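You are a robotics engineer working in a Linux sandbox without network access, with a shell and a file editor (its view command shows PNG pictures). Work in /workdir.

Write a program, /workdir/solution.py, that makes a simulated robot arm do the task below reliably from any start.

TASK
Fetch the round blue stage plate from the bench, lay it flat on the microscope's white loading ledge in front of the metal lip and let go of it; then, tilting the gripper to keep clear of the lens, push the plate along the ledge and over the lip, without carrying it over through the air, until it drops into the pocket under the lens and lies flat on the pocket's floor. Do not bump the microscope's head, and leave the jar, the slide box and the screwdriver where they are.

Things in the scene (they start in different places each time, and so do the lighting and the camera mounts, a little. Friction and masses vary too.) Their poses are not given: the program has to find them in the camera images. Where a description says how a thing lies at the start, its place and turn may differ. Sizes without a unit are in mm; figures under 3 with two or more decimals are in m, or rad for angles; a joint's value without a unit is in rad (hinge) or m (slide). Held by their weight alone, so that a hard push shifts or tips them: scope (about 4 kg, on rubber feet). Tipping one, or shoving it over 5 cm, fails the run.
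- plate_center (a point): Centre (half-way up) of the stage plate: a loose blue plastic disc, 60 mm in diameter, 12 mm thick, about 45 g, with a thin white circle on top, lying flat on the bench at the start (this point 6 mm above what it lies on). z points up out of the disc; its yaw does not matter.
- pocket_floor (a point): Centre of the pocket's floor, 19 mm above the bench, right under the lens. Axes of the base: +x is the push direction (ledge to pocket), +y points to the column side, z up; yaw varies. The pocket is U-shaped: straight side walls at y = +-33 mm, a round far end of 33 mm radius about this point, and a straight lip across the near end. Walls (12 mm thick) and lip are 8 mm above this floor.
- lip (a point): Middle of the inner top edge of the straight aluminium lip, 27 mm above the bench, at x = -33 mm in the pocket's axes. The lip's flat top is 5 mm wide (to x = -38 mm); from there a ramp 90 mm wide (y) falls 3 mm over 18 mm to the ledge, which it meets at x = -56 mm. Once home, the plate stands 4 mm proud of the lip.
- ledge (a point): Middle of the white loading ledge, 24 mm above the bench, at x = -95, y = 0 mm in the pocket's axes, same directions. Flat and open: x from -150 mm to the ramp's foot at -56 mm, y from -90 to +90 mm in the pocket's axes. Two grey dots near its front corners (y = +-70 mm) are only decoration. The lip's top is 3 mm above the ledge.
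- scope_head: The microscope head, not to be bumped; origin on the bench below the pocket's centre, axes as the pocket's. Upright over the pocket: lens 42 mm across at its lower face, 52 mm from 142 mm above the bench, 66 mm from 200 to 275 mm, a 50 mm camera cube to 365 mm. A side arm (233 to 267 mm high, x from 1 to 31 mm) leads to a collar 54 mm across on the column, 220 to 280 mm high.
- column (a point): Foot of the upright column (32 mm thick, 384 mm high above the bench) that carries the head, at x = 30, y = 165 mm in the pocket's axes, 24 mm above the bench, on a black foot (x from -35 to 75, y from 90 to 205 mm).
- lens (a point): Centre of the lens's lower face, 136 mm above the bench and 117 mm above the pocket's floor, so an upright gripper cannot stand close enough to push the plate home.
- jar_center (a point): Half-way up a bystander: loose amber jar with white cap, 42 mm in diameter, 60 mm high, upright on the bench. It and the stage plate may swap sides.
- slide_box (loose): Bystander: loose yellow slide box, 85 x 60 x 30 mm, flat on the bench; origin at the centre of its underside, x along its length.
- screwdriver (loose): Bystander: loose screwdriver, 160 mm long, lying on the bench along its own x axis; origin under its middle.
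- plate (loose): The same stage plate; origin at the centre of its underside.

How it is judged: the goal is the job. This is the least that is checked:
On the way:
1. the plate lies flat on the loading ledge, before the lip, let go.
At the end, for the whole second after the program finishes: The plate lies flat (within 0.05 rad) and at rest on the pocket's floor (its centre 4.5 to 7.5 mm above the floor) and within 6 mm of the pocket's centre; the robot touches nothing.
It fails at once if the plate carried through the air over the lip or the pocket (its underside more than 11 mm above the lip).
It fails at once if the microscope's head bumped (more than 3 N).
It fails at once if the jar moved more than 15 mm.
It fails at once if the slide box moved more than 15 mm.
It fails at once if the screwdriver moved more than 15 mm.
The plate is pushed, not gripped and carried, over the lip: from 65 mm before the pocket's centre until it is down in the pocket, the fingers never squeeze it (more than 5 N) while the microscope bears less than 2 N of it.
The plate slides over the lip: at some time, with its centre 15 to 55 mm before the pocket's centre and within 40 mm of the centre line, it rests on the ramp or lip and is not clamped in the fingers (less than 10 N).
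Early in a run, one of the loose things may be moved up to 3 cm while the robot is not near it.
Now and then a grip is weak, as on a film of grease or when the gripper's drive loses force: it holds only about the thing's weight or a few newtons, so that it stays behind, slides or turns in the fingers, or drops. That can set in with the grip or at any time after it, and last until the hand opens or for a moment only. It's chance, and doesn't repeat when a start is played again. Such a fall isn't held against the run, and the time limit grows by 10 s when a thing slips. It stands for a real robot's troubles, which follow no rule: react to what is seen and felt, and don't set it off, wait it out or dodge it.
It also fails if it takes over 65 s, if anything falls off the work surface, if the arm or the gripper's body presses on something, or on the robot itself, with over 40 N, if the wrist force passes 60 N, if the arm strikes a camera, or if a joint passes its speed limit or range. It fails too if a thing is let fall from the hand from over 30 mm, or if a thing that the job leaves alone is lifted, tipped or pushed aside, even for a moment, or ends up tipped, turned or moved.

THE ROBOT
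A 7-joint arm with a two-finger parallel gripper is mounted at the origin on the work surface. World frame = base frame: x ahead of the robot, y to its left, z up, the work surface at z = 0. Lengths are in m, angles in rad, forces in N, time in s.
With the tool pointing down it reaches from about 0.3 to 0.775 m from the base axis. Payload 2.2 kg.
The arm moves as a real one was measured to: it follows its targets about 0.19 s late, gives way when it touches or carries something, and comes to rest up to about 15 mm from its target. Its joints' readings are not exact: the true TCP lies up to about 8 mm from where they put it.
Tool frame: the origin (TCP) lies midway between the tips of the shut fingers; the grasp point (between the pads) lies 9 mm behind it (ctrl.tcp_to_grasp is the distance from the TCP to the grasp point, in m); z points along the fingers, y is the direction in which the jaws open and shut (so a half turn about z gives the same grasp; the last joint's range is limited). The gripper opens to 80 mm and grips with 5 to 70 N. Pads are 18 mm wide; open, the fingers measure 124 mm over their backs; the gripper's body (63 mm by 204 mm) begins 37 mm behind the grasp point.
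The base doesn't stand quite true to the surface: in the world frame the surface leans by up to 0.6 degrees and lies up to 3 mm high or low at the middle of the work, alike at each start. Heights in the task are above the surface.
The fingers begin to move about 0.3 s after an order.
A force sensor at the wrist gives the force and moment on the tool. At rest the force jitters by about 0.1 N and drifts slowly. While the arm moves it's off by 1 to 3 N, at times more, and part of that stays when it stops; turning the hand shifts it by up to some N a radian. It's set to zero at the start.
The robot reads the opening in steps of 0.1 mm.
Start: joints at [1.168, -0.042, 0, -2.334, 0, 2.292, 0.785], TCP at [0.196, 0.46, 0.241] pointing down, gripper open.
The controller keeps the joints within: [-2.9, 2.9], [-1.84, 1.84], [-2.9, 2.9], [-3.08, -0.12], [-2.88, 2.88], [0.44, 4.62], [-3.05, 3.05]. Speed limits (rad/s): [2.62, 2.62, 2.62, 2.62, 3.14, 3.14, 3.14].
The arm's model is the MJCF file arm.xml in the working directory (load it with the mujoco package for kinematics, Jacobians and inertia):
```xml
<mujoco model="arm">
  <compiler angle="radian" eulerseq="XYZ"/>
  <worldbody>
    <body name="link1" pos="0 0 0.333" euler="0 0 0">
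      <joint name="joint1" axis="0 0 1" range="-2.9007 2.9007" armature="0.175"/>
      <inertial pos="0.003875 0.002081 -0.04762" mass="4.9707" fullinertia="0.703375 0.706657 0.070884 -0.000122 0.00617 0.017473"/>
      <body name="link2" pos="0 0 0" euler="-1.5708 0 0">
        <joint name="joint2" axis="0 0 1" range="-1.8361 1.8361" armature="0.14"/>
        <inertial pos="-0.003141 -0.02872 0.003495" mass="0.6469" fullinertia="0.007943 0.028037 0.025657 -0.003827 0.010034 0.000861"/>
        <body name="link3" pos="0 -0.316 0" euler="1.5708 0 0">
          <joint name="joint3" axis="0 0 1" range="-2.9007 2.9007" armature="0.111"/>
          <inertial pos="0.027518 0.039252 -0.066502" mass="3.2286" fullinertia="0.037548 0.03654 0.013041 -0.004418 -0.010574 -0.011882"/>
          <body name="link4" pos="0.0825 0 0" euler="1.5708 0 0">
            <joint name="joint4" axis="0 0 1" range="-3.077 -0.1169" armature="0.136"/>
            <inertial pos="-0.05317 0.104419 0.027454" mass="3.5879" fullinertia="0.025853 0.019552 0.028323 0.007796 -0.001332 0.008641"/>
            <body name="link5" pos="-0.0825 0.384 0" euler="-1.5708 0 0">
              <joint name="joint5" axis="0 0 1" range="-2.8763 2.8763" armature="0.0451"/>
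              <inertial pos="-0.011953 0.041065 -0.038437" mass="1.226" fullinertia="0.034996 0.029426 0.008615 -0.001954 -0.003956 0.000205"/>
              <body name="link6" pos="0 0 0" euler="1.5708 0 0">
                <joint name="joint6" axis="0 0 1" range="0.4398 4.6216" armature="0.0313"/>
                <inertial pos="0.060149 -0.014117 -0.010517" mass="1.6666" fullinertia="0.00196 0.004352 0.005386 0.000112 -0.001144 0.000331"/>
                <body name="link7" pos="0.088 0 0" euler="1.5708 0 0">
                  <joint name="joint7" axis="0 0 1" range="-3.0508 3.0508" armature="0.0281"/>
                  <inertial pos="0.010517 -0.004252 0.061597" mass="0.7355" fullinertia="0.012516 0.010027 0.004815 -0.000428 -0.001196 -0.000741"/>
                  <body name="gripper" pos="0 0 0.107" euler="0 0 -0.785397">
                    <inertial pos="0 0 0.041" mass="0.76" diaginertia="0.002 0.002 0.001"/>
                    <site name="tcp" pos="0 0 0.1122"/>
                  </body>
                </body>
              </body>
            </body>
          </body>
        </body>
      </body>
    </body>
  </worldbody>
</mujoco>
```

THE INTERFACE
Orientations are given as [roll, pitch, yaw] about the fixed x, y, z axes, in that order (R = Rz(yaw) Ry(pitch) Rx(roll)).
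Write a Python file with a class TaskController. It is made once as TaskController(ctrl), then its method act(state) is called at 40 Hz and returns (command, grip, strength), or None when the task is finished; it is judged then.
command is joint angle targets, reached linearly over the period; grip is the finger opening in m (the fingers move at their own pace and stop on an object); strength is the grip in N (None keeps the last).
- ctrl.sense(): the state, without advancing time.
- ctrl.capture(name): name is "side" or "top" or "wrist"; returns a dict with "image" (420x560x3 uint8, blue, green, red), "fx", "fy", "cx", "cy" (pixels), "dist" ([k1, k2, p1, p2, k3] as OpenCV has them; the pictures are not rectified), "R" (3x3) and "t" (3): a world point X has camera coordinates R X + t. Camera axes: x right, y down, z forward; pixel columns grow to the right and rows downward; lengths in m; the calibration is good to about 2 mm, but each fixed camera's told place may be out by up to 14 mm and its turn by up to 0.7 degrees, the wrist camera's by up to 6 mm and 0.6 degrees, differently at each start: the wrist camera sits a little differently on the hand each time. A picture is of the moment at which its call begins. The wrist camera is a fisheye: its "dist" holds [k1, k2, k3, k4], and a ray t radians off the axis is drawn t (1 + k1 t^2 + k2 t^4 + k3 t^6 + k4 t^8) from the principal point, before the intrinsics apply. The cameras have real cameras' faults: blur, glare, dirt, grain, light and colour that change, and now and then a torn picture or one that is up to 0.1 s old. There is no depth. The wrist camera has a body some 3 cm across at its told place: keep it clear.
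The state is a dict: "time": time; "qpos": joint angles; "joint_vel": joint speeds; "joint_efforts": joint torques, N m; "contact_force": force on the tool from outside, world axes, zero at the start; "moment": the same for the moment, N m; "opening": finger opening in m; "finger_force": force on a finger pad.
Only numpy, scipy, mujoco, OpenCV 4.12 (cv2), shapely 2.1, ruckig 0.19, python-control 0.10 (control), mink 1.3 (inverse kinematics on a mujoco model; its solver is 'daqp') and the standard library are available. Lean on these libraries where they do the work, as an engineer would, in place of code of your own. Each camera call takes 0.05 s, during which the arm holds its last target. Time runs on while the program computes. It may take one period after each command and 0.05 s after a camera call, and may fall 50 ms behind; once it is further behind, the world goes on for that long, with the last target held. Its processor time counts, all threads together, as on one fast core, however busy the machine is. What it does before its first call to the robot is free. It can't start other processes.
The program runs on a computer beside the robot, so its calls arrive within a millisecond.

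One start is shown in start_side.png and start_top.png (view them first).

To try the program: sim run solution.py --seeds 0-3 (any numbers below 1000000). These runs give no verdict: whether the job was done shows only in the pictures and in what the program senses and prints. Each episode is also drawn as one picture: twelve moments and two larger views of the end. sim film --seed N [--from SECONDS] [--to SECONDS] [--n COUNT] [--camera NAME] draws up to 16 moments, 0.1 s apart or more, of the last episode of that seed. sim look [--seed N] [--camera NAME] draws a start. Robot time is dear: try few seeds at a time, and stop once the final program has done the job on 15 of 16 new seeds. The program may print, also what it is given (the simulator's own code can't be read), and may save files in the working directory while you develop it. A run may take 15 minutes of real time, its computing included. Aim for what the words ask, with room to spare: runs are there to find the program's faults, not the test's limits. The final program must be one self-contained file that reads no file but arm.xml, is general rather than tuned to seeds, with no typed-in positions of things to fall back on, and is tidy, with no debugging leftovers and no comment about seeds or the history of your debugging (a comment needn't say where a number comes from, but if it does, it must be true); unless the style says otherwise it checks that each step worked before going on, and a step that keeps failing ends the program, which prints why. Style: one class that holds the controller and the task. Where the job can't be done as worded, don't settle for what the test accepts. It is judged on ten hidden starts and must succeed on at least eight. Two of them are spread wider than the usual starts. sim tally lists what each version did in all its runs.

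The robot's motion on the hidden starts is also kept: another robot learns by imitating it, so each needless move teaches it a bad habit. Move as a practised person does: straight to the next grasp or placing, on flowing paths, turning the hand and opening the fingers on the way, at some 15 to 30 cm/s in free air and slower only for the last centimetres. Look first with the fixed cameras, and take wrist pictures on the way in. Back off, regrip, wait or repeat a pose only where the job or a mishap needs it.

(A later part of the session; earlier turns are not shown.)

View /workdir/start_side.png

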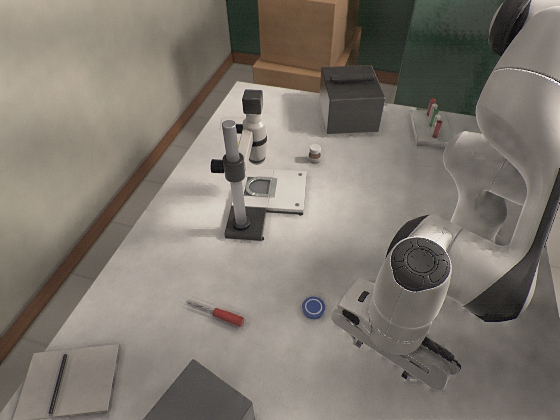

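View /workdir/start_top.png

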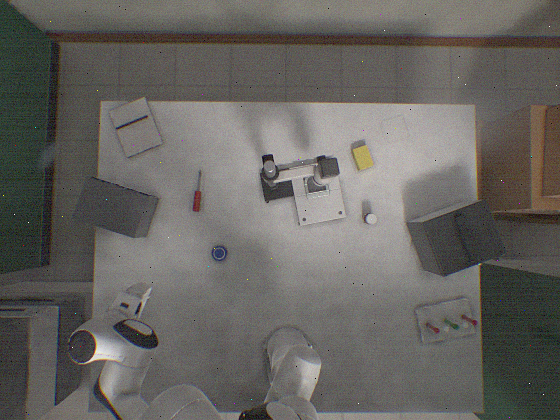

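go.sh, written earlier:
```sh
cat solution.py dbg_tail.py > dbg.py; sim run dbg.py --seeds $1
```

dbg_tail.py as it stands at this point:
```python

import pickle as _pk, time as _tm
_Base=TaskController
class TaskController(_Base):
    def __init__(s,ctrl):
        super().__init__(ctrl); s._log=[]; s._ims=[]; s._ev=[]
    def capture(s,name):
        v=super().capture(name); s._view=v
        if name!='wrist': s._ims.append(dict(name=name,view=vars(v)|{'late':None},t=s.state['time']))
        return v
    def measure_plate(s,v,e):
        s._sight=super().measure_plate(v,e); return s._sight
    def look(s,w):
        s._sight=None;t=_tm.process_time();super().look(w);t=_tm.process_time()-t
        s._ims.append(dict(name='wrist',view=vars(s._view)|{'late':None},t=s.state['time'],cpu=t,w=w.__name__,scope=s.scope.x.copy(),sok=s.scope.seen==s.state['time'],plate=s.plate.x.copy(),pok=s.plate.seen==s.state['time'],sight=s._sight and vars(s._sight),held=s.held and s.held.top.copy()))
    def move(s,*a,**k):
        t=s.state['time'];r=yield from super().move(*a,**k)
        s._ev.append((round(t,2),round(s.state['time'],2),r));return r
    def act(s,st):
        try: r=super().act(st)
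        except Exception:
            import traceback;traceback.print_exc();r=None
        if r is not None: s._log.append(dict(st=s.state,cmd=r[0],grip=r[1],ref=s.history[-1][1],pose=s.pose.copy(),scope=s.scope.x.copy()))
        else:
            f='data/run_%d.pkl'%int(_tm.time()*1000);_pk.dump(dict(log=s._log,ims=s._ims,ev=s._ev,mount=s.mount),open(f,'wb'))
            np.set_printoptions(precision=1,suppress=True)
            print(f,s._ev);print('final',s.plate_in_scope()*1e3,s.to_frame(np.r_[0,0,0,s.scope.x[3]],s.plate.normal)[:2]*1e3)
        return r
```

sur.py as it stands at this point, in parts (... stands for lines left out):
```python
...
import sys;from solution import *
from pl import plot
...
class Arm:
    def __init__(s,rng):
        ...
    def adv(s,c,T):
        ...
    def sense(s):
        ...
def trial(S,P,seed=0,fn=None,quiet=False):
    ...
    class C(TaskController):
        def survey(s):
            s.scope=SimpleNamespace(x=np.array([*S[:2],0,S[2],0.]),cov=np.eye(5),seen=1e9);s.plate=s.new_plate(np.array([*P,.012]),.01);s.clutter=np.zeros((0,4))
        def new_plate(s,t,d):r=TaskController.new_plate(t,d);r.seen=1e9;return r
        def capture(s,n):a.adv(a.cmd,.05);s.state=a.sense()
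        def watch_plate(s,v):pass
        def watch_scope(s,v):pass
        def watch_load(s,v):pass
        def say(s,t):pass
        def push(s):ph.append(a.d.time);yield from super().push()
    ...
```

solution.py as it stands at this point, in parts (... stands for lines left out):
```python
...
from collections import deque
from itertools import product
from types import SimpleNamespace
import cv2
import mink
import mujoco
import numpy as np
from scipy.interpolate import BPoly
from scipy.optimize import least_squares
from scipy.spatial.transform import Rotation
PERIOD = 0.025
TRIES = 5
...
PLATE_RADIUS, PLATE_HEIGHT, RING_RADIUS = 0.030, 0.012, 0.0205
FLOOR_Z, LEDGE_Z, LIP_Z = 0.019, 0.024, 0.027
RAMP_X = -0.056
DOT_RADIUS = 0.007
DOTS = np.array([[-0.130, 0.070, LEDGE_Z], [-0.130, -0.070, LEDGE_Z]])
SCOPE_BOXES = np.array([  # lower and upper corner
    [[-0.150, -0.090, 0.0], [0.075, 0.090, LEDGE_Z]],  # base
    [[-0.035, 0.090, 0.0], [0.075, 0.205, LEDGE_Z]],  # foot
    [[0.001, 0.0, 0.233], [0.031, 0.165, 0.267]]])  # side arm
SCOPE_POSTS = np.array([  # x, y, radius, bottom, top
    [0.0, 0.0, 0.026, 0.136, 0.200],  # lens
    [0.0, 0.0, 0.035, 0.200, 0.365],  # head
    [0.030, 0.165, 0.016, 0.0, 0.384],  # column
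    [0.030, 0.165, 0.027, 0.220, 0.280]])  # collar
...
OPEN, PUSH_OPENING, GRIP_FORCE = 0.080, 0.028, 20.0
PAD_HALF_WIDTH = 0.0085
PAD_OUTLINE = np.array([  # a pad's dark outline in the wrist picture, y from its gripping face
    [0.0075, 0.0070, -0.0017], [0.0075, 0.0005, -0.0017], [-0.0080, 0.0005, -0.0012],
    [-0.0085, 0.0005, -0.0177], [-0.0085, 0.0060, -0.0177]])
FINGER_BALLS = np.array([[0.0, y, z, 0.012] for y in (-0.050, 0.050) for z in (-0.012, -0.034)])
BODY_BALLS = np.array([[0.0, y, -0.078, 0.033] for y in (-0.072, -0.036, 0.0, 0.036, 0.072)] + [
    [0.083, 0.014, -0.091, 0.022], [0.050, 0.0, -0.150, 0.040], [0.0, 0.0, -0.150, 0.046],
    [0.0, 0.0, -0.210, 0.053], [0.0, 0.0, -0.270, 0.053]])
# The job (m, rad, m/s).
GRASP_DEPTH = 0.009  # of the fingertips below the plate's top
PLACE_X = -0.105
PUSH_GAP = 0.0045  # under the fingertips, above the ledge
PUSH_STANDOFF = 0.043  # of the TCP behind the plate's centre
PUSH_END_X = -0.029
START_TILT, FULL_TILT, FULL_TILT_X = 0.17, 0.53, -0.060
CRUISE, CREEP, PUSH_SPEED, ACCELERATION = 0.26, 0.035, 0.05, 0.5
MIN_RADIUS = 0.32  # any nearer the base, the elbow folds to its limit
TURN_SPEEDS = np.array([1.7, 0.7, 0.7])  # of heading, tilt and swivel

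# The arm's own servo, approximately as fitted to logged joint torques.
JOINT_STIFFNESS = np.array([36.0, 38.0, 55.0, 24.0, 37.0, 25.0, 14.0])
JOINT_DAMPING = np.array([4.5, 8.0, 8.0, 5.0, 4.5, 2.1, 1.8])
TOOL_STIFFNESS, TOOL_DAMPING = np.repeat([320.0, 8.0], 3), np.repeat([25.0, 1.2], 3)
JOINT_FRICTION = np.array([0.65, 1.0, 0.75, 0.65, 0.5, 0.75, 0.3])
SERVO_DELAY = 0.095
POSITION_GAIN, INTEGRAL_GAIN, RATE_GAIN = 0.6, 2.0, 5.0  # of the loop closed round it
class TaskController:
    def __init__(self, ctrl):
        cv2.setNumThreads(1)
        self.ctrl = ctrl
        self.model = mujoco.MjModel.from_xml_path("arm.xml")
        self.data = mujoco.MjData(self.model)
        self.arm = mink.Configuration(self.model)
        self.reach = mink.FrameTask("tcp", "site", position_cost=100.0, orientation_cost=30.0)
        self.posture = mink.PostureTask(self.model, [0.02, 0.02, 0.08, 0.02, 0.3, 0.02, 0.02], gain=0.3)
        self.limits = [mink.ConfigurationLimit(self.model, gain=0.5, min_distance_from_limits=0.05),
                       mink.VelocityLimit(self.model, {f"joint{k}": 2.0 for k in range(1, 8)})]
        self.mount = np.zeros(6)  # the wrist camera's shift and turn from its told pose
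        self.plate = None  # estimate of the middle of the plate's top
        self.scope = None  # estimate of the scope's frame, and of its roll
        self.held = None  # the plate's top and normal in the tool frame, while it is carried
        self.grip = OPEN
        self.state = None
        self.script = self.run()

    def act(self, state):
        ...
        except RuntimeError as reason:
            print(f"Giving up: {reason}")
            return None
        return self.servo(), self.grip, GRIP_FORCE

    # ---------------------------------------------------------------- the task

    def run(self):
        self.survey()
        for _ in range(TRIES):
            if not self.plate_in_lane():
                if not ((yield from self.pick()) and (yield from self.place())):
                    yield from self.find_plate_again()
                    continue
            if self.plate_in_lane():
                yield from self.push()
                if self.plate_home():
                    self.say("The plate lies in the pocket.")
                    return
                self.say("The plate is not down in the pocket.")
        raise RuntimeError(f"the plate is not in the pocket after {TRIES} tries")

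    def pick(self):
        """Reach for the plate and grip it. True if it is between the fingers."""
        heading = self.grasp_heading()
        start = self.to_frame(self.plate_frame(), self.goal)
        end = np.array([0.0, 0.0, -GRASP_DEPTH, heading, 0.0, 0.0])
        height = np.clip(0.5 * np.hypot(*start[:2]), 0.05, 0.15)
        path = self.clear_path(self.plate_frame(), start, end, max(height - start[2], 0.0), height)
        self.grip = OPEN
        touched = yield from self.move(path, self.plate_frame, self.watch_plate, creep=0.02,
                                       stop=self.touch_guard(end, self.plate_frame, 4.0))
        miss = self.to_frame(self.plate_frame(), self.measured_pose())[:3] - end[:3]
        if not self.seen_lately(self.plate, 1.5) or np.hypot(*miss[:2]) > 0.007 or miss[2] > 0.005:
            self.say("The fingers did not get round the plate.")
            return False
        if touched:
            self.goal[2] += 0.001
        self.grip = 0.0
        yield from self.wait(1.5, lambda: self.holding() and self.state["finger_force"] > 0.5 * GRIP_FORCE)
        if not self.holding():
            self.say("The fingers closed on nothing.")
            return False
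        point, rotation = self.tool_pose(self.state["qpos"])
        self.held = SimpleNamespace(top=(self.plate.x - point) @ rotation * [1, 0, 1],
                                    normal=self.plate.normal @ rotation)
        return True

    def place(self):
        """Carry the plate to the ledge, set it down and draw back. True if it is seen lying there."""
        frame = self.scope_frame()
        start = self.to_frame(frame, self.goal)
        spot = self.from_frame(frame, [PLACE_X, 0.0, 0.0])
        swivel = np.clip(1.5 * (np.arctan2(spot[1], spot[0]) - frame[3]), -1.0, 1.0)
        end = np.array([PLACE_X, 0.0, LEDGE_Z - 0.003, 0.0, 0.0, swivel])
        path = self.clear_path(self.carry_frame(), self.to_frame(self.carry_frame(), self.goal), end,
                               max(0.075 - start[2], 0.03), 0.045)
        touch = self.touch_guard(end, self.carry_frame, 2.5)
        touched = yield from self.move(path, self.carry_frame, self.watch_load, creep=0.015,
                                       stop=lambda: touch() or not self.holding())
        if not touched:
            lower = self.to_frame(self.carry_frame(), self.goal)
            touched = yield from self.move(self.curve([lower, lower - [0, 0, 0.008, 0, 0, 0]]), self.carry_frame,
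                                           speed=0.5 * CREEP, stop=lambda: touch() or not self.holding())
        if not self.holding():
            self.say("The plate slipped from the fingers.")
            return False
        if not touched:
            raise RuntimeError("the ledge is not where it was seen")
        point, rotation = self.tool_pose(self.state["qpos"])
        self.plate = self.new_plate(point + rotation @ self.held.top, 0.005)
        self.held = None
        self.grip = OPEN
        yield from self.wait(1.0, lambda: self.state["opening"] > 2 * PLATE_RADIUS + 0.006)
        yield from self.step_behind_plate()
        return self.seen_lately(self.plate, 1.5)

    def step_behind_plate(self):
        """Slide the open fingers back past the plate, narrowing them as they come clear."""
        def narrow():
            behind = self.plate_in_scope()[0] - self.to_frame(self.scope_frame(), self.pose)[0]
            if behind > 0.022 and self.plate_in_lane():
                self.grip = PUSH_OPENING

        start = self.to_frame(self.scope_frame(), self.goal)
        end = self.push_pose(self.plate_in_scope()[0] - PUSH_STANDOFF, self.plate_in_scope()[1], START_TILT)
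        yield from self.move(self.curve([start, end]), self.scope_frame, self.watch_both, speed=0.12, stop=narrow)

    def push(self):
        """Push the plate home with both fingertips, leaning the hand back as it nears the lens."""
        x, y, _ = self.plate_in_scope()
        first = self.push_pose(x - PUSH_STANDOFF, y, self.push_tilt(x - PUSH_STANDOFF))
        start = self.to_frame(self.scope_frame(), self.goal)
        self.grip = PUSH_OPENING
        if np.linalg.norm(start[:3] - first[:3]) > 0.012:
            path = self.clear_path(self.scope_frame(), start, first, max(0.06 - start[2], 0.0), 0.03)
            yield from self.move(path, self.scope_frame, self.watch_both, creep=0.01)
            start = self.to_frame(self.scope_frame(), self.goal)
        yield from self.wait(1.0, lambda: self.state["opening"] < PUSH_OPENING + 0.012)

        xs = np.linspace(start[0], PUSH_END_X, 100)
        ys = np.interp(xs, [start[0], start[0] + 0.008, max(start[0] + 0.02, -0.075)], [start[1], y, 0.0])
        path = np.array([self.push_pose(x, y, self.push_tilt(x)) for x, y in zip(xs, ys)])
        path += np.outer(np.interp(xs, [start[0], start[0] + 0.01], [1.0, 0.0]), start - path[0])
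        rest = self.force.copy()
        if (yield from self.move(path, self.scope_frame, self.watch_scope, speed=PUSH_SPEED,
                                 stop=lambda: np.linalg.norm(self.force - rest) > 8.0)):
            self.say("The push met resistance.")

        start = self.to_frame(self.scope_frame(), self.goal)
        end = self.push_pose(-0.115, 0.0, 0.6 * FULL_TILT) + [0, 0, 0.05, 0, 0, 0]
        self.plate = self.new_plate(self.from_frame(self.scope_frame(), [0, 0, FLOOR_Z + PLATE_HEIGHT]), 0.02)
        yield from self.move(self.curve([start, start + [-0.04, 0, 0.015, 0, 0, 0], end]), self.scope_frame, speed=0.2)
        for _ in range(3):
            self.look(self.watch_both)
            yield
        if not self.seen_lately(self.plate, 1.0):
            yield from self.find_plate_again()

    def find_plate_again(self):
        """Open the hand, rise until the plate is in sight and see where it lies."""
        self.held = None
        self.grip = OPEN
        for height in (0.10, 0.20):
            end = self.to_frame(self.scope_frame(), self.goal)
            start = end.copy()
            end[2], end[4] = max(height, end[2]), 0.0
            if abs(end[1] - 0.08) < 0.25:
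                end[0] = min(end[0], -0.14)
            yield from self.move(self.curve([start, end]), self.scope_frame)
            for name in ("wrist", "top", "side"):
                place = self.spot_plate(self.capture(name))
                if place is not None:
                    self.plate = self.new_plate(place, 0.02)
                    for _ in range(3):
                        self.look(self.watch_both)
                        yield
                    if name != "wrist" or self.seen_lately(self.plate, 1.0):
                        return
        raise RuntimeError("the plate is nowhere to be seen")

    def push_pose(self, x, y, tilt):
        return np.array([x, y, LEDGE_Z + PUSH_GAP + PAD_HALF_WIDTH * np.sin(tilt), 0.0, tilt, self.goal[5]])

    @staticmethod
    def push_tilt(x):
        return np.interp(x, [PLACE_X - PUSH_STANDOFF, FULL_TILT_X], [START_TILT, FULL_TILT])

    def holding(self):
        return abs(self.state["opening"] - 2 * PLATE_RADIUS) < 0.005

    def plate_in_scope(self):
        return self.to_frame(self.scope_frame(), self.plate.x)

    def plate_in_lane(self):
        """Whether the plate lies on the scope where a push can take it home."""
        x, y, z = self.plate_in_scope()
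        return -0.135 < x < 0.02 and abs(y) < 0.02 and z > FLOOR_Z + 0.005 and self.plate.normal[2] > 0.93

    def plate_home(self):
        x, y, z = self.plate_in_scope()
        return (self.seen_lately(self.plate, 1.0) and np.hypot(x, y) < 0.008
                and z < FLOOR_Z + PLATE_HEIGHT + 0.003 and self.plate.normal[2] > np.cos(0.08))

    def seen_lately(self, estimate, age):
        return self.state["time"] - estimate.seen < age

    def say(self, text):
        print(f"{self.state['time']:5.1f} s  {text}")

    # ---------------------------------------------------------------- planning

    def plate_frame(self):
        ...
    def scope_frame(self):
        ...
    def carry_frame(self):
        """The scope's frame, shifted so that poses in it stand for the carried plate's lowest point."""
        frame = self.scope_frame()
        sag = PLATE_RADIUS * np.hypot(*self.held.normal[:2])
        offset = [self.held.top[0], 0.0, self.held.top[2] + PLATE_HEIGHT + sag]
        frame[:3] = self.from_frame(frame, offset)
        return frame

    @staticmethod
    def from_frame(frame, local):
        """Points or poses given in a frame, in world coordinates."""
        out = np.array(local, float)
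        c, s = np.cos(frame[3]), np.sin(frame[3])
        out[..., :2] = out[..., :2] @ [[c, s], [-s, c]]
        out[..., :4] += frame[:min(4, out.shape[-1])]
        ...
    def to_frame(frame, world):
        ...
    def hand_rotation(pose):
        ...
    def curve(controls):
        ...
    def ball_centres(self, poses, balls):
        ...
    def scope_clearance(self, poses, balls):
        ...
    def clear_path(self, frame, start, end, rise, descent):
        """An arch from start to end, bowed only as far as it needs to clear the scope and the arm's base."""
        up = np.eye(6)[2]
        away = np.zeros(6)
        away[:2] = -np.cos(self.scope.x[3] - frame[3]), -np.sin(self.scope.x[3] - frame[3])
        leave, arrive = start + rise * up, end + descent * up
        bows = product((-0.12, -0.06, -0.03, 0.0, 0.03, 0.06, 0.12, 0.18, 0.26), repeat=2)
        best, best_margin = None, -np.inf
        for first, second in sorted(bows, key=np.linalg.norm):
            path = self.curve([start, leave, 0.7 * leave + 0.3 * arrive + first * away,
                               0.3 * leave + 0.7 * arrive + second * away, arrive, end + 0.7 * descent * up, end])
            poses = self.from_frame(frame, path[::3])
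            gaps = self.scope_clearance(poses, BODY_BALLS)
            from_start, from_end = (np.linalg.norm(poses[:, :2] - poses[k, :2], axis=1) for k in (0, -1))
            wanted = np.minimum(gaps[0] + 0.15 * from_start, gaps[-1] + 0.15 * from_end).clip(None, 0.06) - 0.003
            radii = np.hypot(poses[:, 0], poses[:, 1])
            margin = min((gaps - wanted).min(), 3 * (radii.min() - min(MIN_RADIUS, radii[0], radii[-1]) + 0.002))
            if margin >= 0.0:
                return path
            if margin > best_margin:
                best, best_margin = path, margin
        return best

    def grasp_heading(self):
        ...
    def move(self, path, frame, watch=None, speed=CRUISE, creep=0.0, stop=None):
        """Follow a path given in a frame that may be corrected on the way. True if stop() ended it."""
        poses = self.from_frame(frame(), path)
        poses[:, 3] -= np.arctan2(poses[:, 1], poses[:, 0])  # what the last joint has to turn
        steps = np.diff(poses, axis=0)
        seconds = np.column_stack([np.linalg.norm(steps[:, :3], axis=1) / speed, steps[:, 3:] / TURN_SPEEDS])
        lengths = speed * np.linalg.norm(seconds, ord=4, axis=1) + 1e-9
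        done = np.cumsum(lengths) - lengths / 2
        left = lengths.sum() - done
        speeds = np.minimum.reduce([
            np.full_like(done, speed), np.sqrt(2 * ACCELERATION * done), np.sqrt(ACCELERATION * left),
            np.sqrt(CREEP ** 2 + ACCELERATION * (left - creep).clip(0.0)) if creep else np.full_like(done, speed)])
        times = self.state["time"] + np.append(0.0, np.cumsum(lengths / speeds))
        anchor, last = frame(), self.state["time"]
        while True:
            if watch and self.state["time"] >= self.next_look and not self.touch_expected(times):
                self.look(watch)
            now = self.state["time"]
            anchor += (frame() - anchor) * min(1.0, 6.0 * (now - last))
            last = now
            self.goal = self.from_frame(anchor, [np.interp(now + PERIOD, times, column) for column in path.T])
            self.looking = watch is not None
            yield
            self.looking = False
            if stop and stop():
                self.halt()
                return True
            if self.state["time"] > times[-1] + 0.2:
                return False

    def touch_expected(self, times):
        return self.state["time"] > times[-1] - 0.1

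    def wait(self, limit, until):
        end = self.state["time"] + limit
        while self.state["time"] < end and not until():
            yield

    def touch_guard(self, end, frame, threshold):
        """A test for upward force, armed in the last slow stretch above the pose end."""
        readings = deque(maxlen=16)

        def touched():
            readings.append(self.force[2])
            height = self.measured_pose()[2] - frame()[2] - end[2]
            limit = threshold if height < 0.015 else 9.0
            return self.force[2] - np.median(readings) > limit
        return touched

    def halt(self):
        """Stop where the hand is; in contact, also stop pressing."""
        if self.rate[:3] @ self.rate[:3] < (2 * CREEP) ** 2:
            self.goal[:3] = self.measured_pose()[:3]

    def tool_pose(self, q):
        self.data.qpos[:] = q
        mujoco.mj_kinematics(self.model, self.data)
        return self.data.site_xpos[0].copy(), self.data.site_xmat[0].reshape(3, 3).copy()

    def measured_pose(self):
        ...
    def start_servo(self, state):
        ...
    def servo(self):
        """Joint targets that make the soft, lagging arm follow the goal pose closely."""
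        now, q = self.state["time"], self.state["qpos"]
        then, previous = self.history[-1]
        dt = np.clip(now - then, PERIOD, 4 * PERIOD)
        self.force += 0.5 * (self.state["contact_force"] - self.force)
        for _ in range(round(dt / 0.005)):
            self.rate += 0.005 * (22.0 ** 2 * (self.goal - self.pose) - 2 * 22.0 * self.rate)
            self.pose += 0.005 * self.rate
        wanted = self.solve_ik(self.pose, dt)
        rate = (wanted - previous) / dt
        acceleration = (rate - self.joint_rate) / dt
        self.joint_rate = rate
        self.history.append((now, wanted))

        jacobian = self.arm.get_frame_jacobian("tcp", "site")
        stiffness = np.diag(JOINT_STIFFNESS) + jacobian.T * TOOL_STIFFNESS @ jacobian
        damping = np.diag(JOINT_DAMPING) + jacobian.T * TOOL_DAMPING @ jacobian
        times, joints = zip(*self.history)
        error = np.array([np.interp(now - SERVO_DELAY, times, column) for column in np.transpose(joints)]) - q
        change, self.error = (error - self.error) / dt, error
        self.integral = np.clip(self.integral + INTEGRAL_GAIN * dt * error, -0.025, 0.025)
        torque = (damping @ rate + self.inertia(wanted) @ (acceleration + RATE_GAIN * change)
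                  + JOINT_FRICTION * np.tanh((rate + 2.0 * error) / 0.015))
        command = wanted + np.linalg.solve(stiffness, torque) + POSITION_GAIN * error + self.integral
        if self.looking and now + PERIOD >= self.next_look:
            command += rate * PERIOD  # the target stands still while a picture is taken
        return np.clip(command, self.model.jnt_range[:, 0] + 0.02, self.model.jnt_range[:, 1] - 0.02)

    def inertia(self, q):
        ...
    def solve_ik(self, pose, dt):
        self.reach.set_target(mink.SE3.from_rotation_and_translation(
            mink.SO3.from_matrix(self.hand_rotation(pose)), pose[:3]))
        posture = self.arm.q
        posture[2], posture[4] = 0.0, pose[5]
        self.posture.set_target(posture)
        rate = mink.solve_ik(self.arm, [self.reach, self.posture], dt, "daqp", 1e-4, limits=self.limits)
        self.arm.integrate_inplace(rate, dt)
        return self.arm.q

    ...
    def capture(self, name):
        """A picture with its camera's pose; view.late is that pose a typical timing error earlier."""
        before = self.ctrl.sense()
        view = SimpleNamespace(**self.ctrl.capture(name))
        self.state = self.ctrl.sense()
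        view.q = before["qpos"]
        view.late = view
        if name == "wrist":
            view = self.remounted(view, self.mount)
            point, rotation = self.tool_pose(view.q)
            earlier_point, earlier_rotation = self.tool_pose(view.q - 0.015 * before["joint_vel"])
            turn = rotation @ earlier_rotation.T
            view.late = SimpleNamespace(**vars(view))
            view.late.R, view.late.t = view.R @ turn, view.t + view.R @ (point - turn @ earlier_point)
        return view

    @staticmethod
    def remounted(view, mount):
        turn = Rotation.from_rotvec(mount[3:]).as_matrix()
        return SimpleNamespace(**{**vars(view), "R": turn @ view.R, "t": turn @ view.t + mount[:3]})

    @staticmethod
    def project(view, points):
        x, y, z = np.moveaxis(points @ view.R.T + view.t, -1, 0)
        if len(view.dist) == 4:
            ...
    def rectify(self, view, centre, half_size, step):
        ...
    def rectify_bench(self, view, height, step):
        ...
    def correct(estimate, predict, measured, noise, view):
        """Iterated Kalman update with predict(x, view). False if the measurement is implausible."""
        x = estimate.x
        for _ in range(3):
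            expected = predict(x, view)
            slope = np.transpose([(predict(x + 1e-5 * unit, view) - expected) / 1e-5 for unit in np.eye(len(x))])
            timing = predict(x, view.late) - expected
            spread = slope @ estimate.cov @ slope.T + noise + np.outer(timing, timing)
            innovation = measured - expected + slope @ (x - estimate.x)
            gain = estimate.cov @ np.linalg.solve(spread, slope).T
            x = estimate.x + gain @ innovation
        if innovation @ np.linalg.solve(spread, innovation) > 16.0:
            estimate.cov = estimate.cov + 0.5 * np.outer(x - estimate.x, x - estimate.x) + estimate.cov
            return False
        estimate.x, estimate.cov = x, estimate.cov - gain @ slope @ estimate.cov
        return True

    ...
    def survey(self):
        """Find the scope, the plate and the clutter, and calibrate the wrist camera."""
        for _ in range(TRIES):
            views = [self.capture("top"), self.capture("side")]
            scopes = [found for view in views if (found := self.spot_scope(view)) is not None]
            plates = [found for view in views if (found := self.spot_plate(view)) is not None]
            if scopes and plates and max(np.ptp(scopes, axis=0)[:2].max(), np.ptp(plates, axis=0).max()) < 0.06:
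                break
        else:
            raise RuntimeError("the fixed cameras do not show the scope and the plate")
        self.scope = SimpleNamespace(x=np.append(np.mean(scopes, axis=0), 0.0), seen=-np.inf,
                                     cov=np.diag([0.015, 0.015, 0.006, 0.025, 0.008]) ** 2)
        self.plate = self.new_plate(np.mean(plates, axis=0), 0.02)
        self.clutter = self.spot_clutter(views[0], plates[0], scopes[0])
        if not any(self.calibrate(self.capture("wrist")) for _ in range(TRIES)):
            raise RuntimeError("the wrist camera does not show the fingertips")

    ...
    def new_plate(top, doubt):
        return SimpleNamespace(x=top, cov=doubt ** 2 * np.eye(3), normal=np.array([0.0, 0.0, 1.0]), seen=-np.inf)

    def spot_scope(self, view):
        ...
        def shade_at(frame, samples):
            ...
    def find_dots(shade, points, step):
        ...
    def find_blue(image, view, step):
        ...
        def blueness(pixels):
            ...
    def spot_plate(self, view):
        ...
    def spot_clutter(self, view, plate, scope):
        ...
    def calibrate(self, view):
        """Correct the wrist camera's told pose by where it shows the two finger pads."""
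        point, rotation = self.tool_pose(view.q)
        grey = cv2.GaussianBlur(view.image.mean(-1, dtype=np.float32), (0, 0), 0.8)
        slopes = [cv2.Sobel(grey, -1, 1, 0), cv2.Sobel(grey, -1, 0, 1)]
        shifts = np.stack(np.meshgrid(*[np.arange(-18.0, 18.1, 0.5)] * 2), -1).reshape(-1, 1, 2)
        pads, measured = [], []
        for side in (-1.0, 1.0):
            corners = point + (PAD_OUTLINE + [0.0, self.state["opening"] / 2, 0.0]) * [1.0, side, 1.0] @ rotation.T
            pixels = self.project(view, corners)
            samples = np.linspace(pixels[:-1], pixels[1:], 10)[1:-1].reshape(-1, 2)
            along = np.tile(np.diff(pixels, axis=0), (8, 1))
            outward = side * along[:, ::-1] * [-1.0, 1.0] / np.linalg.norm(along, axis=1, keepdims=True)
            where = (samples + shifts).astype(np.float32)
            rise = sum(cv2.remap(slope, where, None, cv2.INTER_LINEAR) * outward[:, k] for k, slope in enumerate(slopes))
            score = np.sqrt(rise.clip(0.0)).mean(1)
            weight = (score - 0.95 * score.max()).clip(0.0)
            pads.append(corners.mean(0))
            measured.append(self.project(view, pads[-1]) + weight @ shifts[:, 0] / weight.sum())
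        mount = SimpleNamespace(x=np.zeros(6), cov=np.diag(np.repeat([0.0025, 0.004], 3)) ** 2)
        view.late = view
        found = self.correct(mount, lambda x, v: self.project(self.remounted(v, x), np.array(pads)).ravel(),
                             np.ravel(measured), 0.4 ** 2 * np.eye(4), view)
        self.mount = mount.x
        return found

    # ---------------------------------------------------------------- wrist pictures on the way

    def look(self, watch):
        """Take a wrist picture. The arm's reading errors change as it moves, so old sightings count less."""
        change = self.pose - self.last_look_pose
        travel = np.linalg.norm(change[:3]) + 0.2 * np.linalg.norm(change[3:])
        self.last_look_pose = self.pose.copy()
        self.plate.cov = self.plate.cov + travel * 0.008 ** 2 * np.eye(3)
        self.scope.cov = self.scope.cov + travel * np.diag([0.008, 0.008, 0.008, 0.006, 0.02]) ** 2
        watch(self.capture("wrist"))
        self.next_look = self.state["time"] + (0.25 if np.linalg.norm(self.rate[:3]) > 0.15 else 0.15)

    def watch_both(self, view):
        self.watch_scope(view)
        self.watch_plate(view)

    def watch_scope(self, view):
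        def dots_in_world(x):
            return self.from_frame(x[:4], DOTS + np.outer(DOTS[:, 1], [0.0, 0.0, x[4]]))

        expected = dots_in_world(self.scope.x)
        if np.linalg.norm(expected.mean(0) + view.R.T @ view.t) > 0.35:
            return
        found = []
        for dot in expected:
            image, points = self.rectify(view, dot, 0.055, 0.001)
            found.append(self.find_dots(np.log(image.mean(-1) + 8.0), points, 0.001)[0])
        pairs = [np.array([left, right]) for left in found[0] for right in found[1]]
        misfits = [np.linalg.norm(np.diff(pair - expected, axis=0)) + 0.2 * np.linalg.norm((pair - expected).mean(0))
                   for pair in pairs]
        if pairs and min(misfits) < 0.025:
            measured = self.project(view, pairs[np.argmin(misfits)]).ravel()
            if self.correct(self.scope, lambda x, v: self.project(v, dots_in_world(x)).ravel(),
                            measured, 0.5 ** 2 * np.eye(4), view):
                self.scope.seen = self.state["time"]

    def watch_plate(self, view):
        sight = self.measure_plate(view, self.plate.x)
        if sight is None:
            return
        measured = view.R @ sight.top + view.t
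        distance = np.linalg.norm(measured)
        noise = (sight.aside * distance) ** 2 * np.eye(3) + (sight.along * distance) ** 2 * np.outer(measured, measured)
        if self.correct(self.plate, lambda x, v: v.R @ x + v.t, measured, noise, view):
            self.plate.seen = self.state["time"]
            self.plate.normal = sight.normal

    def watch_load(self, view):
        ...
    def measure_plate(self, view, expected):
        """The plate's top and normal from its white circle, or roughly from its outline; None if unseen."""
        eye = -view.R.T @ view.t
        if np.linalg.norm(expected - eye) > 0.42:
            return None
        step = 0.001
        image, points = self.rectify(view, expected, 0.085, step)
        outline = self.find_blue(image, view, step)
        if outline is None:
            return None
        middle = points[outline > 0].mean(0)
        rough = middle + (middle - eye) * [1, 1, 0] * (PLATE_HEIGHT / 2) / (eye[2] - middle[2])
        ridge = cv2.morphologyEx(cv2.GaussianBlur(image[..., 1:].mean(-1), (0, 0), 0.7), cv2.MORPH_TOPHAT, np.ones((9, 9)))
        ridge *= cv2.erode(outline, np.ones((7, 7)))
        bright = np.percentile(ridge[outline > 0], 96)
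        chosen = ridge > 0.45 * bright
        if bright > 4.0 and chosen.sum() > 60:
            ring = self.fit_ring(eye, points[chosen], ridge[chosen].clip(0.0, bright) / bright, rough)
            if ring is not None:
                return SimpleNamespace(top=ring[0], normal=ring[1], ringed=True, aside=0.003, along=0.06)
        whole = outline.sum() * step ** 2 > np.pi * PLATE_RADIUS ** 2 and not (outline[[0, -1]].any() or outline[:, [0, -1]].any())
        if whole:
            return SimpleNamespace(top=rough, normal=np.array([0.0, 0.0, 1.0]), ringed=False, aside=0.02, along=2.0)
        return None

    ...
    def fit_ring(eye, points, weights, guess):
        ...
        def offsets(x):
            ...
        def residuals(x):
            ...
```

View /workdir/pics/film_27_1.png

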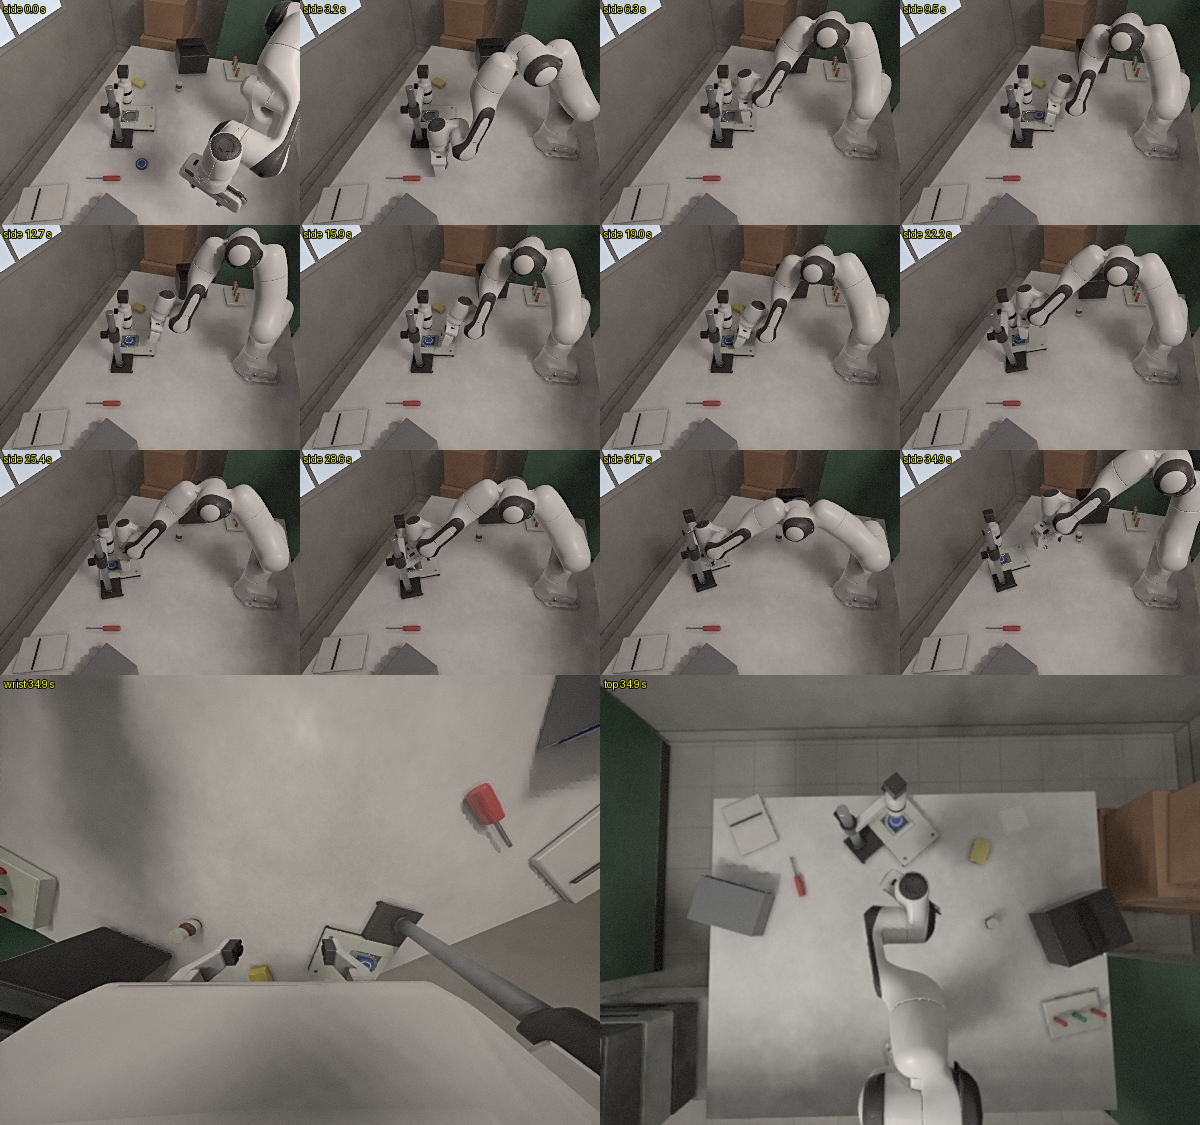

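```bash
cd /workdir; python - <<'E'
s=open('solution.py').read()
def rep(a,b,n=1):
    global s
    assert s.count(a)>=1,a
    s=s.replace(a,b)
a=s.index("    def run(self):");b=s.index("    def push_pose(")
s=s[:a]+'''    def run(self):
        self.survey()
        pushes = 0
        for _ in range(TRIES):
            if not self.plate_in_lane():
                if not ((yield from self.pick()) and (yield from self.place())):
                    yield from self.find_plate_again()
                    continue
            if self.plate_in_lane():
                yield from self.push(PUSH_END_X + 0.003 * pushes)
                pushes += 1
                if self.plate_home():
                    self.say("The plate lies in the pocket.")
                    return
                self.say("The plate is not down in the pocket.")
                if pushes == PUSH_TRIES:
                    raise RuntimeError(f"{pushes} pushes did not seat the plate")
        raise RuntimeError(f"the plate is not in the pocket after {TRIES} tries")

    def pick(self):
        """Reach for the plate and grip it. True if it is between the fingers."""
        frame = self.plate_frame()
        start = self.to_frame(frame, self.goal)
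        end = np.array([0.0, 0.0, -GRASP_DEPTH, self.grasp_heading(), 0.0, 0.0])
        if self.scope_clearance(self.from_frame(frame, [end]), BODY_BALLS)[0] < 0.003:
            raise RuntimeError("the plate lies too near the microscope to be gripped")
        height = np.clip(0.5 * np.hypot(*start[:2]), 0.05, 0.15)
        path = self.clear_path(frame, start, end, max(height - start[2], 0.0), height)
        self.grip = OPEN
        yield from self.wait(1.2, lambda: self.state["opening"] > 2 * PLATE_RADIUS)
        touched = yield from self.move(path, self.plate_frame, self.watch_plate, creep=0.015,
                                       stop=self.touch_guard(end, self.plate_frame, 4.0))
        miss = self.to_frame(self.plate_frame(), self.measured_pose())[:3] - end[:3]
        if not self.seen_lately(self.plate, 1.5) or np.hypot(*miss[:2]) > 0.007 or miss[2] > 0.005:
            self.say("The fingers did not get round the plate.")
            return False
        if touched:
            self.goal[2] += 0.001
        self.grip = 0.0
        yield from self.wait(1.0, lambda: self.holding() and self.state["finger_force"] > 1.0)
        if not self.holding():
            self.say("The fingers closed on nothing.")
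            return False
        point, rotation = self.tool_pose(self.state["qpos"])
        self.held = SimpleNamespace(top=(self.plate.x - point) @ rotation * [1, 0, 1],
                                    normal=self.plate.normal @ rotation)
        return True

    def place(self):
        """Carry the plate to the ledge, set it down and draw back. True if it is seen lying there."""
        frame = self.carry_frame()
        start = self.to_frame(frame, self.goal)
        spot = self.from_frame(frame, [PLACE_X, 0.0, 0.0])
        swivel = np.clip(1.5 * (np.arctan2(spot[1], spot[0]) - frame[3]), -1.0, 1.0)
        end = np.array([PLACE_X, 0.0, LEDGE_Z, 0.0, 0.0, swivel])
        path = np.vstack([self.clear_path(frame, start, end, max(0.07 - start[2], 0.03), 0.04),
                          self.curve([end, end - 0.008 * UP])])
        touch = self.touch_guard(end, self.carry_frame, 2.5)

        def stop():
            near = np.linalg.norm(self.to_frame(self.carry_frame(), self.pose)[:3] - end[:3]) < 0.025
            if near and not self.seen_lately(self.scope, 5.0):
                raise RuntimeError("the wrist camera does not show the ledge")
            return touch() or not self.holding()

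        touched = yield from self.move(path, self.carry_frame, self.watch_load, creep=0.013, stop=stop)
        if not self.holding():
            self.say("The plate slipped from the fingers.")
            return False
        if not touched:
            raise RuntimeError("the ledge is not where it was seen")
        self.let_go()
        yield from self.wait(1.0, lambda: self.state["opening"] > 2 * PLATE_RADIUS + 0.003)
        yield from self.step_behind_plate()
        return self.seen_lately(self.plate, 1.5)

    def let_go(self):
        point, rotation = self.tool_pose(self.state["qpos"])
        self.plate = self.new_plate(point + rotation @ self.held.top, 0.01)
        self.held = None
        self.grip = OPEN

    def step_behind_plate(self):
        """Slide the open fingers back past the plate, narrowing them as they come clear."""
        def narrow():
            behind = self.plate_in_scope()[0] - self.to_frame(self.scope_frame(), self.pose)[0]
            if behind > 0.015 and self.plate_in_lane():
                self.grip = PUSH_OPENING

        start = self.to_frame(self.scope_frame(), self.goal)
        end = self.push_pose(self.plate_in_scope()[0] - PUSH_STANDOFF, self.plate_in_scope()[1], START_TILT)
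        yield from self.move(self.curve([start, end]), self.scope_frame, self.watch_both, speed=0.12, stop=narrow)

    def push(self, end_x):
        """Push the plate home with both fingertips, leaning the hand back as it nears the lens."""
        plate_x, plate_y, _ = self.plate_in_scope()
        first_x = min(plate_x, 0.0) - PUSH_STANDOFF
        first = self.push_pose(first_x, plate_y, self.push_tilt(first_x))
        start = self.to_frame(self.scope_frame(), self.goal)
        self.grip = PUSH_OPENING
        if np.linalg.norm(start[:3] - first[:3]) > 0.012:
            path = self.clear_path(self.scope_frame(), start, first, max(0.06 - start[2], 0.0), 0.02)
            yield from self.move(path, self.scope_frame, self.watch_scope, speed=0.18, creep=0.005)
            start = self.to_frame(self.scope_frame(), self.goal)
        yield from self.wait(1.0, lambda: self.state["opening"] < PUSH_OPENING + 0.02)

        xs = np.linspace(start[0], end_x, 100)
        ys = np.interp(xs, [start[0], start[0] + 0.008, max(start[0] + 0.016, -0.085)], [start[1], plate_y, 0.0])
        path = np.array([self.push_pose(x, y, self.push_tilt(x)) for x, y in zip(xs, ys)])
        path += np.outer(np.interp(xs, [start[0], start[0] + 0.01], [1.0, 0.0]), start - path[0])
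        rest = self.force.copy()
        if (yield from self.move(path, self.scope_frame, self.watch_scope, speed=PUSH_SPEED,
                                 stop=lambda: np.linalg.norm(self.force - rest) > 8.0)):
            self.say("The push met resistance.")
        yield from self.withdraw()

    def withdraw(self):
        """Draw back from under the lens, opening the fingers for a clear view of the plate."""
        start = self.to_frame(self.scope_frame(), self.goal)
        end = self.push_pose(min(start[0], -0.105), 0.0, 0.6 * FULL_TILT) + 0.045 * UP
        ahead = [start[0] + PLATE_RADIUS, start[1], LIP_Z + PLATE_HEIGHT / 2]
        self.plate = self.new_plate(self.from_frame(self.scope_frame(), ahead), 0.02)
        self.grip = OPEN
        path = self.curve([start, start + 0.3 * (end - start) * [1, 1, 1, 0, 0, 0], end])
        yield from self.move(path, self.scope_frame, speed=0.2)
        if not (yield from self.study_plate()):
            yield from self.find_plate_again()

    def study_plate(self):
        """Take wrist pictures until two in a row show the plate at rest. True if they do."""
        last = None
        for _ in range(8):
            self.look(self.watch_both)
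            place = self.plate.x if self.seen_lately(self.plate, PERIOD) else None
            if place is not None and last is not None and np.linalg.norm(place - last) < 0.002:
                return True
            last = place
            yield
        return False

    def find_plate_again(self):
        """Open the hand and see where the plate lies, rising if it is out of sight."""
        self.held = None
        self.grip = OPEN
        for height in (0.08, 0.18):
            start = self.to_frame(self.scope_frame(), self.goal)
            end = start.copy()
            end[2], end[4] = max(height, start[2]), 0.0
            while self.scope_clearance(self.from_frame(self.scope_frame(), [end]), BODY_BALLS)[0] < 0.03:
                end[0] -= 0.01
            yield from self.move(self.curve([start, end]), self.scope_frame)
            for name in ("wrist", "top", "side"):
                place = self.spot_plate(self.capture(name))
                if place is not None:
                    self.plate = self.new_plate(place, 0.02)
                    if (yield from self.study_plate()) or (name != "wrist" and height > 0.1):
                        return
        raise RuntimeError("the plate is nowhere to be seen")

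'''+s[b:]
rep("TRIES = 5\n","TRIES, PUSH_TRIES = 6, 3\nUP = np.eye(6)[2]\n")
rep("        up = np.eye(6)[2]\n","");rep("rise * up, end + descent * up","rise * UP, end + descent * UP");rep("descent * up","descent * UP")
rep("0.26, 0.035, 0.05, 0.5","0.26, 0.022, 0.05, 0.5")
rep("-0.135 < x < 0.02 and","-0.135 < x < 0.03 and")
rep("return (self.seen_lately(self.plate, 1.0) and np.hypot","return (self.plate.ringed and np.hypot")
rep("1.0]), seen=-np.inf)","1.0]),\n                               seen=-np.inf, ringed=False)")
rep("""            self.plate.normal = sight.normal
""","""            if sight.ringed:
                self.plate.normal, self.plate.ringed = sight.normal, True
""")
rep("top=rough, normal=np.array([0.0, 0.0, 1.0]), ringed","top=rough, ringed")
# motion
rep("""            if watch and self.state["time"] >= self.next_look and not self.touch_expected(times):
                self.look(watch)
""","""            # Pictures stop near the end of a path, where a touch must be felt at once.
            self.looking = (watch is not None and self.state["time"] < times[-1] - (0.55 if creep else 0.1)
                            and np.linalg.norm(self.pose[:3] - poses[-1, :3]) < 0.3)
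            if self.looking and self.state["time"] >= self.next_look:
                self.look(watch)
""")
rep("""            self.looking = watch is not None
            yield
            self.looking = False
""","""            yield
            self.looking = False
            if np.linalg.norm(self.force) > 30.0:
                raise RuntimeError("the hand ran into something")
""")
rep('''    def touch_expected(self, times):
        return self.state["time"] > times[-1] - 0.1

''','')
rep("min(1.0, 6.0 * (now - last))","min(1.0, 5.0 * (now - last))")
rep("times[-1] + 0.2:","times[-1] + 0.15:")
rep('''armed in the last slow stretch above the pose end."""''','''armed over the pose end and keenest in the last slow stretch."""''')
rep("""            height = self.measured_pose()[2] - frame()[2] - end[2]
            limit = threshold if height < 0.015 else 9.0
            return self.force[2] - np.median(readings) > limit
""","""            distance = np.linalg.norm(self.to_frame(frame(), self.measured_pose())[:3] - end[:3])
            return distance < 0.035 and self.force[2] - np.median(readings) > (threshold if distance < 0.01 else 7.0)
""")
rep("if self.rate[:3] @ self.rate[:3] < (2 * CREEP) ** 2:","if np.linalg.norm(self.rate[:3]) < 0.1:")
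# skew
rep("""        return self.data.site_xpos[0].copy(), self.data.site_xmat[0].reshape(3, 3).copy()""","""        return self.data.site_xpos[0].copy(), self.data.site_xmat[0].reshape(3, 3) @ self.turn(self.skew)

    @staticmethod
    def turn(vector):
        return Rotation.from_rotvec(vector).as_matrix()""")
rep("        self.plate = None  #","        self.skew = np.zeros(3)  # the hand's turn from where the joint readings put it\n        self.plate = None  #")
rep("estimate of the scope's frame, and of its roll","estimate of the scope's frame and roll, and of the skew")
rep("mink.SO3.from_matrix(self.hand_rotation(pose))","mink.SO3.from_matrix(self.hand_rotation(pose) @ self.turn(-self.skew))")
rep("        wanted = self.solve_ik(self.pose, dt)\n","        self.skew += 3.0 * dt * (self.scope.x[5:] - self.skew)\n        wanted = self.solve_ik(self.pose, dt)\n")
a=s.index("        view.q = before");b=s.index("    @staticmethod\n    def project")
s=s[:a]+'''        view.late = view
        if name == "wrist":
            point, rotation = self.tool_pose(before["qpos"])
            view = self.moved(self.remounted(view, self.mount), point, point, rotation @ self.turn(self.skew) @ rotation.T)
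            view.point, view.rotation = point, rotation
            earlier_point, earlier_rotation = self.tool_pose(before["qpos"] - 0.015 * before["joint_vel"])
            view.late = self.moved(view, point, earlier_point, earlier_rotation @ rotation.T)
        return view

    def remounted(self, view, mount):
        turn = self.turn(mount[3:])
        return SimpleNamespace(**{**vars(view), "R": turn @ view.R, "t": turn @ view.t + mount[:3]})

    @staticmethod
    def moved(view, point, new_point, turn):
        """The wrist view with the hand turned about its TCP at point and taken to new_point."""
        return SimpleNamespace(**{**vars(view), "R": view.R @ turn.T, "t": view.t + view.R @ (point - new_point @ turn)})

'''+s[b:]
rep("""np.append(np.mean(scopes, axis=0), 0.0), seen=-np.inf,
                                     cov=np.diag([0.015, 0.015, 0.006, 0.025, 0.008]) ** 2)""","""np.append(np.mean(scopes, axis=0), np.zeros(4)), seen=-np.inf,
                                     cov=np.diag([0.015, 0.015, 0.006, 0.012, 0.006, 0.008, 0.008, 0.03]) ** 2)""")
rep("np.diag([0.008, 0.008, 0.008, 0.006, 0.02])","np.diag(np.repeat([0.006, 0.004, 0.008], [3, 2, 3]))")
rep("        point, rotation = self.tool_pose(view.q)\n","        point, rotation = view.point, view.rotation\n")
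rep("""        expected = dots_in_world(self.scope.x)
""","""        def predict(x, view):
            turn = self.turn(view.rotation @ (x[5:] - self.skew))
            return self.project(self.moved(view, view.point, view.point, turn), dots_in_world(x)).ravel()

        expected = dots_in_world(self.scope.x)
""")
rep("""self.correct(self.scope, lambda x, v: self.project(v, dots_in_world(x)).ravel(),
                            measured,""","self.correct(self.scope, predict, measured,")
rep("estimate.cov = estimate.cov + 0.5 * np.outer(x - estimate.x, x - estimate.x) + estimate.cov","estimate.cov = 1.5 * estimate.cov + 0.5 * np.outer(x - estimate.x, x - estimate.x)")
open('solution.py','w').write(s)

s=open('dbg_tail.py').read()
rep("v=super().capture(name); s._view=v","q=s.ctrl.sense();v=super().capture(name); v.q=q['qpos'];v.qd=q['joint_vel'];v.skew=s.skew.copy(); s._view=v")
rep("if name!='wrist': s._ims","if name!='wrist' or not s._log: s._ims")
rep("            f='data/run","            for i in s._ims:i['view']['image']=cv2.imencode('.jpg',i['view']['image'],[cv2.IMWRITE_JPEG_QUALITY,98,cv2.IMWRITE_JPEG_SAMPLING_FACTOR,cv2.IMWRITE_JPEG_SAMPLING_FACTOR_444])[1]\n            f='data/run")
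rep("[:2]*1e3)\n        return r","[:2]*1e3,'skew',s.scope.x[4:]*1e3,'scope',s.scope.x[:4]*1e3)\n        return r")
open('dbg_tail.py','w').write(s)
s=open('sur.py').read()
rep("S[2],0.]),cov=np.eye(5)","S[2],0.,0,0,0]),cov=np.eye(8)");rep("def push(s):ph.append(a.d.time);yield from super().push()","def push(s,x):ph.append(a.d.time);yield from super().push(x)\n        def plate_home(s):return True")
open('sur.py','w').write(s)
E
rm data/run*; python sur.py | head -3;  sh go.sh 3-6
```

```text
(0.65, 0.04, 0.26) (0.48, 0.3) T 10.9 vmax [0.91 0.51 0.49 0.65 0.42 0.87 1.81] lim 0.64 emax [2.46 4.54 1.86] push [0.78 0.99 0.64] clear 0.018 ik 0.0012
(0.53, 0, 0) (0.47, 0.27) T 10.6 vmax [0.57 0.64 0.03 0.7  0.   0.89 1.59] lim 0.24 emax [2.59 4.44 1.74] push [0.87 1.19 0.7 ] clear 0.017 ik 0.0012
(0.5, 0, 0) (0.4, -0.3) T 12.3 vmax [0.73 0.71 0.03 0.57 0.   0.9  1.3 ] lim 0.13 emax [2.65 5.7  3.26] push [0.91 0.85 1.71] clear 0.018 ik 0.0013
seed 3: ran (19.88 s, 0.16 s of it while the program computed)
  peaks (forces smoothed over 0.04 s; joint_speed as a share of its limit): {'wrist_N': 6.47, 'joint_speed': 0.5}
  printed:
     11.8 s  The plate is not down in the pocket.
     15.1 s  The plate is not down in the pocket.
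     18.5 s  The plate is not down in the pocket.
    Giving up: 3 pushes did not seat the plate
    data/run_1799215315546.pkl [(0.21, 3.58, False), (4.13, 6.53, True), (6.91, 7.78, False), (7.88, 10.53, False), (10.53, 11.71, False), (11.83, 13.16, False), (13.16, 13.81, False), (13.81, 15.01, False), (15.13, 16.46, False), (16.46, 17.16, False), (17.16, 18.36, False)]
    final [ 0.3  0.5 34.3] [-20.2  20. ] skew [ -4.8  20.   11.8 -33.3] scope [532.2   6.8  -2.6  45.4]
seed 4: ran (13.45 s, 0.12 s of it while the program computed)
  peaks (forces smoothed over 0.04 s; joint_speed as a share of its limit): {'wrist_N': 6.64, 'joint_speed': 0.57}
  printed:
     12.1 s  The plate lies in the pocket.
    data/run_1799215308597.pkl [(0.21, 3.56, False), (4.11, 6.76, True), (7.13, 8.01, False), (8.11, 10.78, False), (10.78, 11.96, False)]
    final [ 0.6 -0.9 32.8] [-27.4  -4.7] skew [ -1.9  -2.5  11.  -24. ] scope [ 645.   -71.9    1.1 -261.5]
seed 5: ran (18.02 s, 0.12 s of it while the program computed)
  peaks (forces smoothed over 0.04 s; joint_speed as a share of its limit): {'wrist_N': 6.74, 'joint_speed': 0.55}
  printed:
     16.7 s  The plate lies in the pocket.
    data/run_1799215311707.pkl [(0.21, 5.51, False), (6.06, 9.13, True), (9.51, 10.38, False), (10.38, 11.41, False), (11.58, 12.73, False), (12.73, 15.36, False), (15.36, 16.53, False)]
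    final [ 0.1  0.1 31.6] [-22.7  -6.3] skew [ -0.7  -5.2  14.8 -24.6] scope [ 552.3   23.8    1.  -143.8]
seed 6: ran (15.56 s, 0.13 s of it while the program computed)
  peaks (forces smoothed over 0.04 s; joint_speed as a share of its limit): {'wrist_N': 5.48, 'joint_speed': 0.33}
  printed:
     14.2 s  The plate lies in the pocket.
    data/run_1799215310700.pkl [(0.21, 5.56, False), (6.11, 8.88, True), (9.26, 10.13, False), (10.23, 12.88, False), (12.88, 14.06, False)]
    final [-1.   0.5 33.1] [-27.1  -3.9] skew [  0.1  -0.9  11.3 -25.6] scope [570.  -34.7  -0.5 -86. ]
seed 3 drawn, picture: /workdir/pics/film_31_3.png
seed 4 drawn, picture: /workdir/pics/film_31_4.png
seed 5 drawn, picture: /workdir/pics/film_31_5.png
seed 6 drawn, picture: /workdir/pics/film_31_6.png
4 run
```

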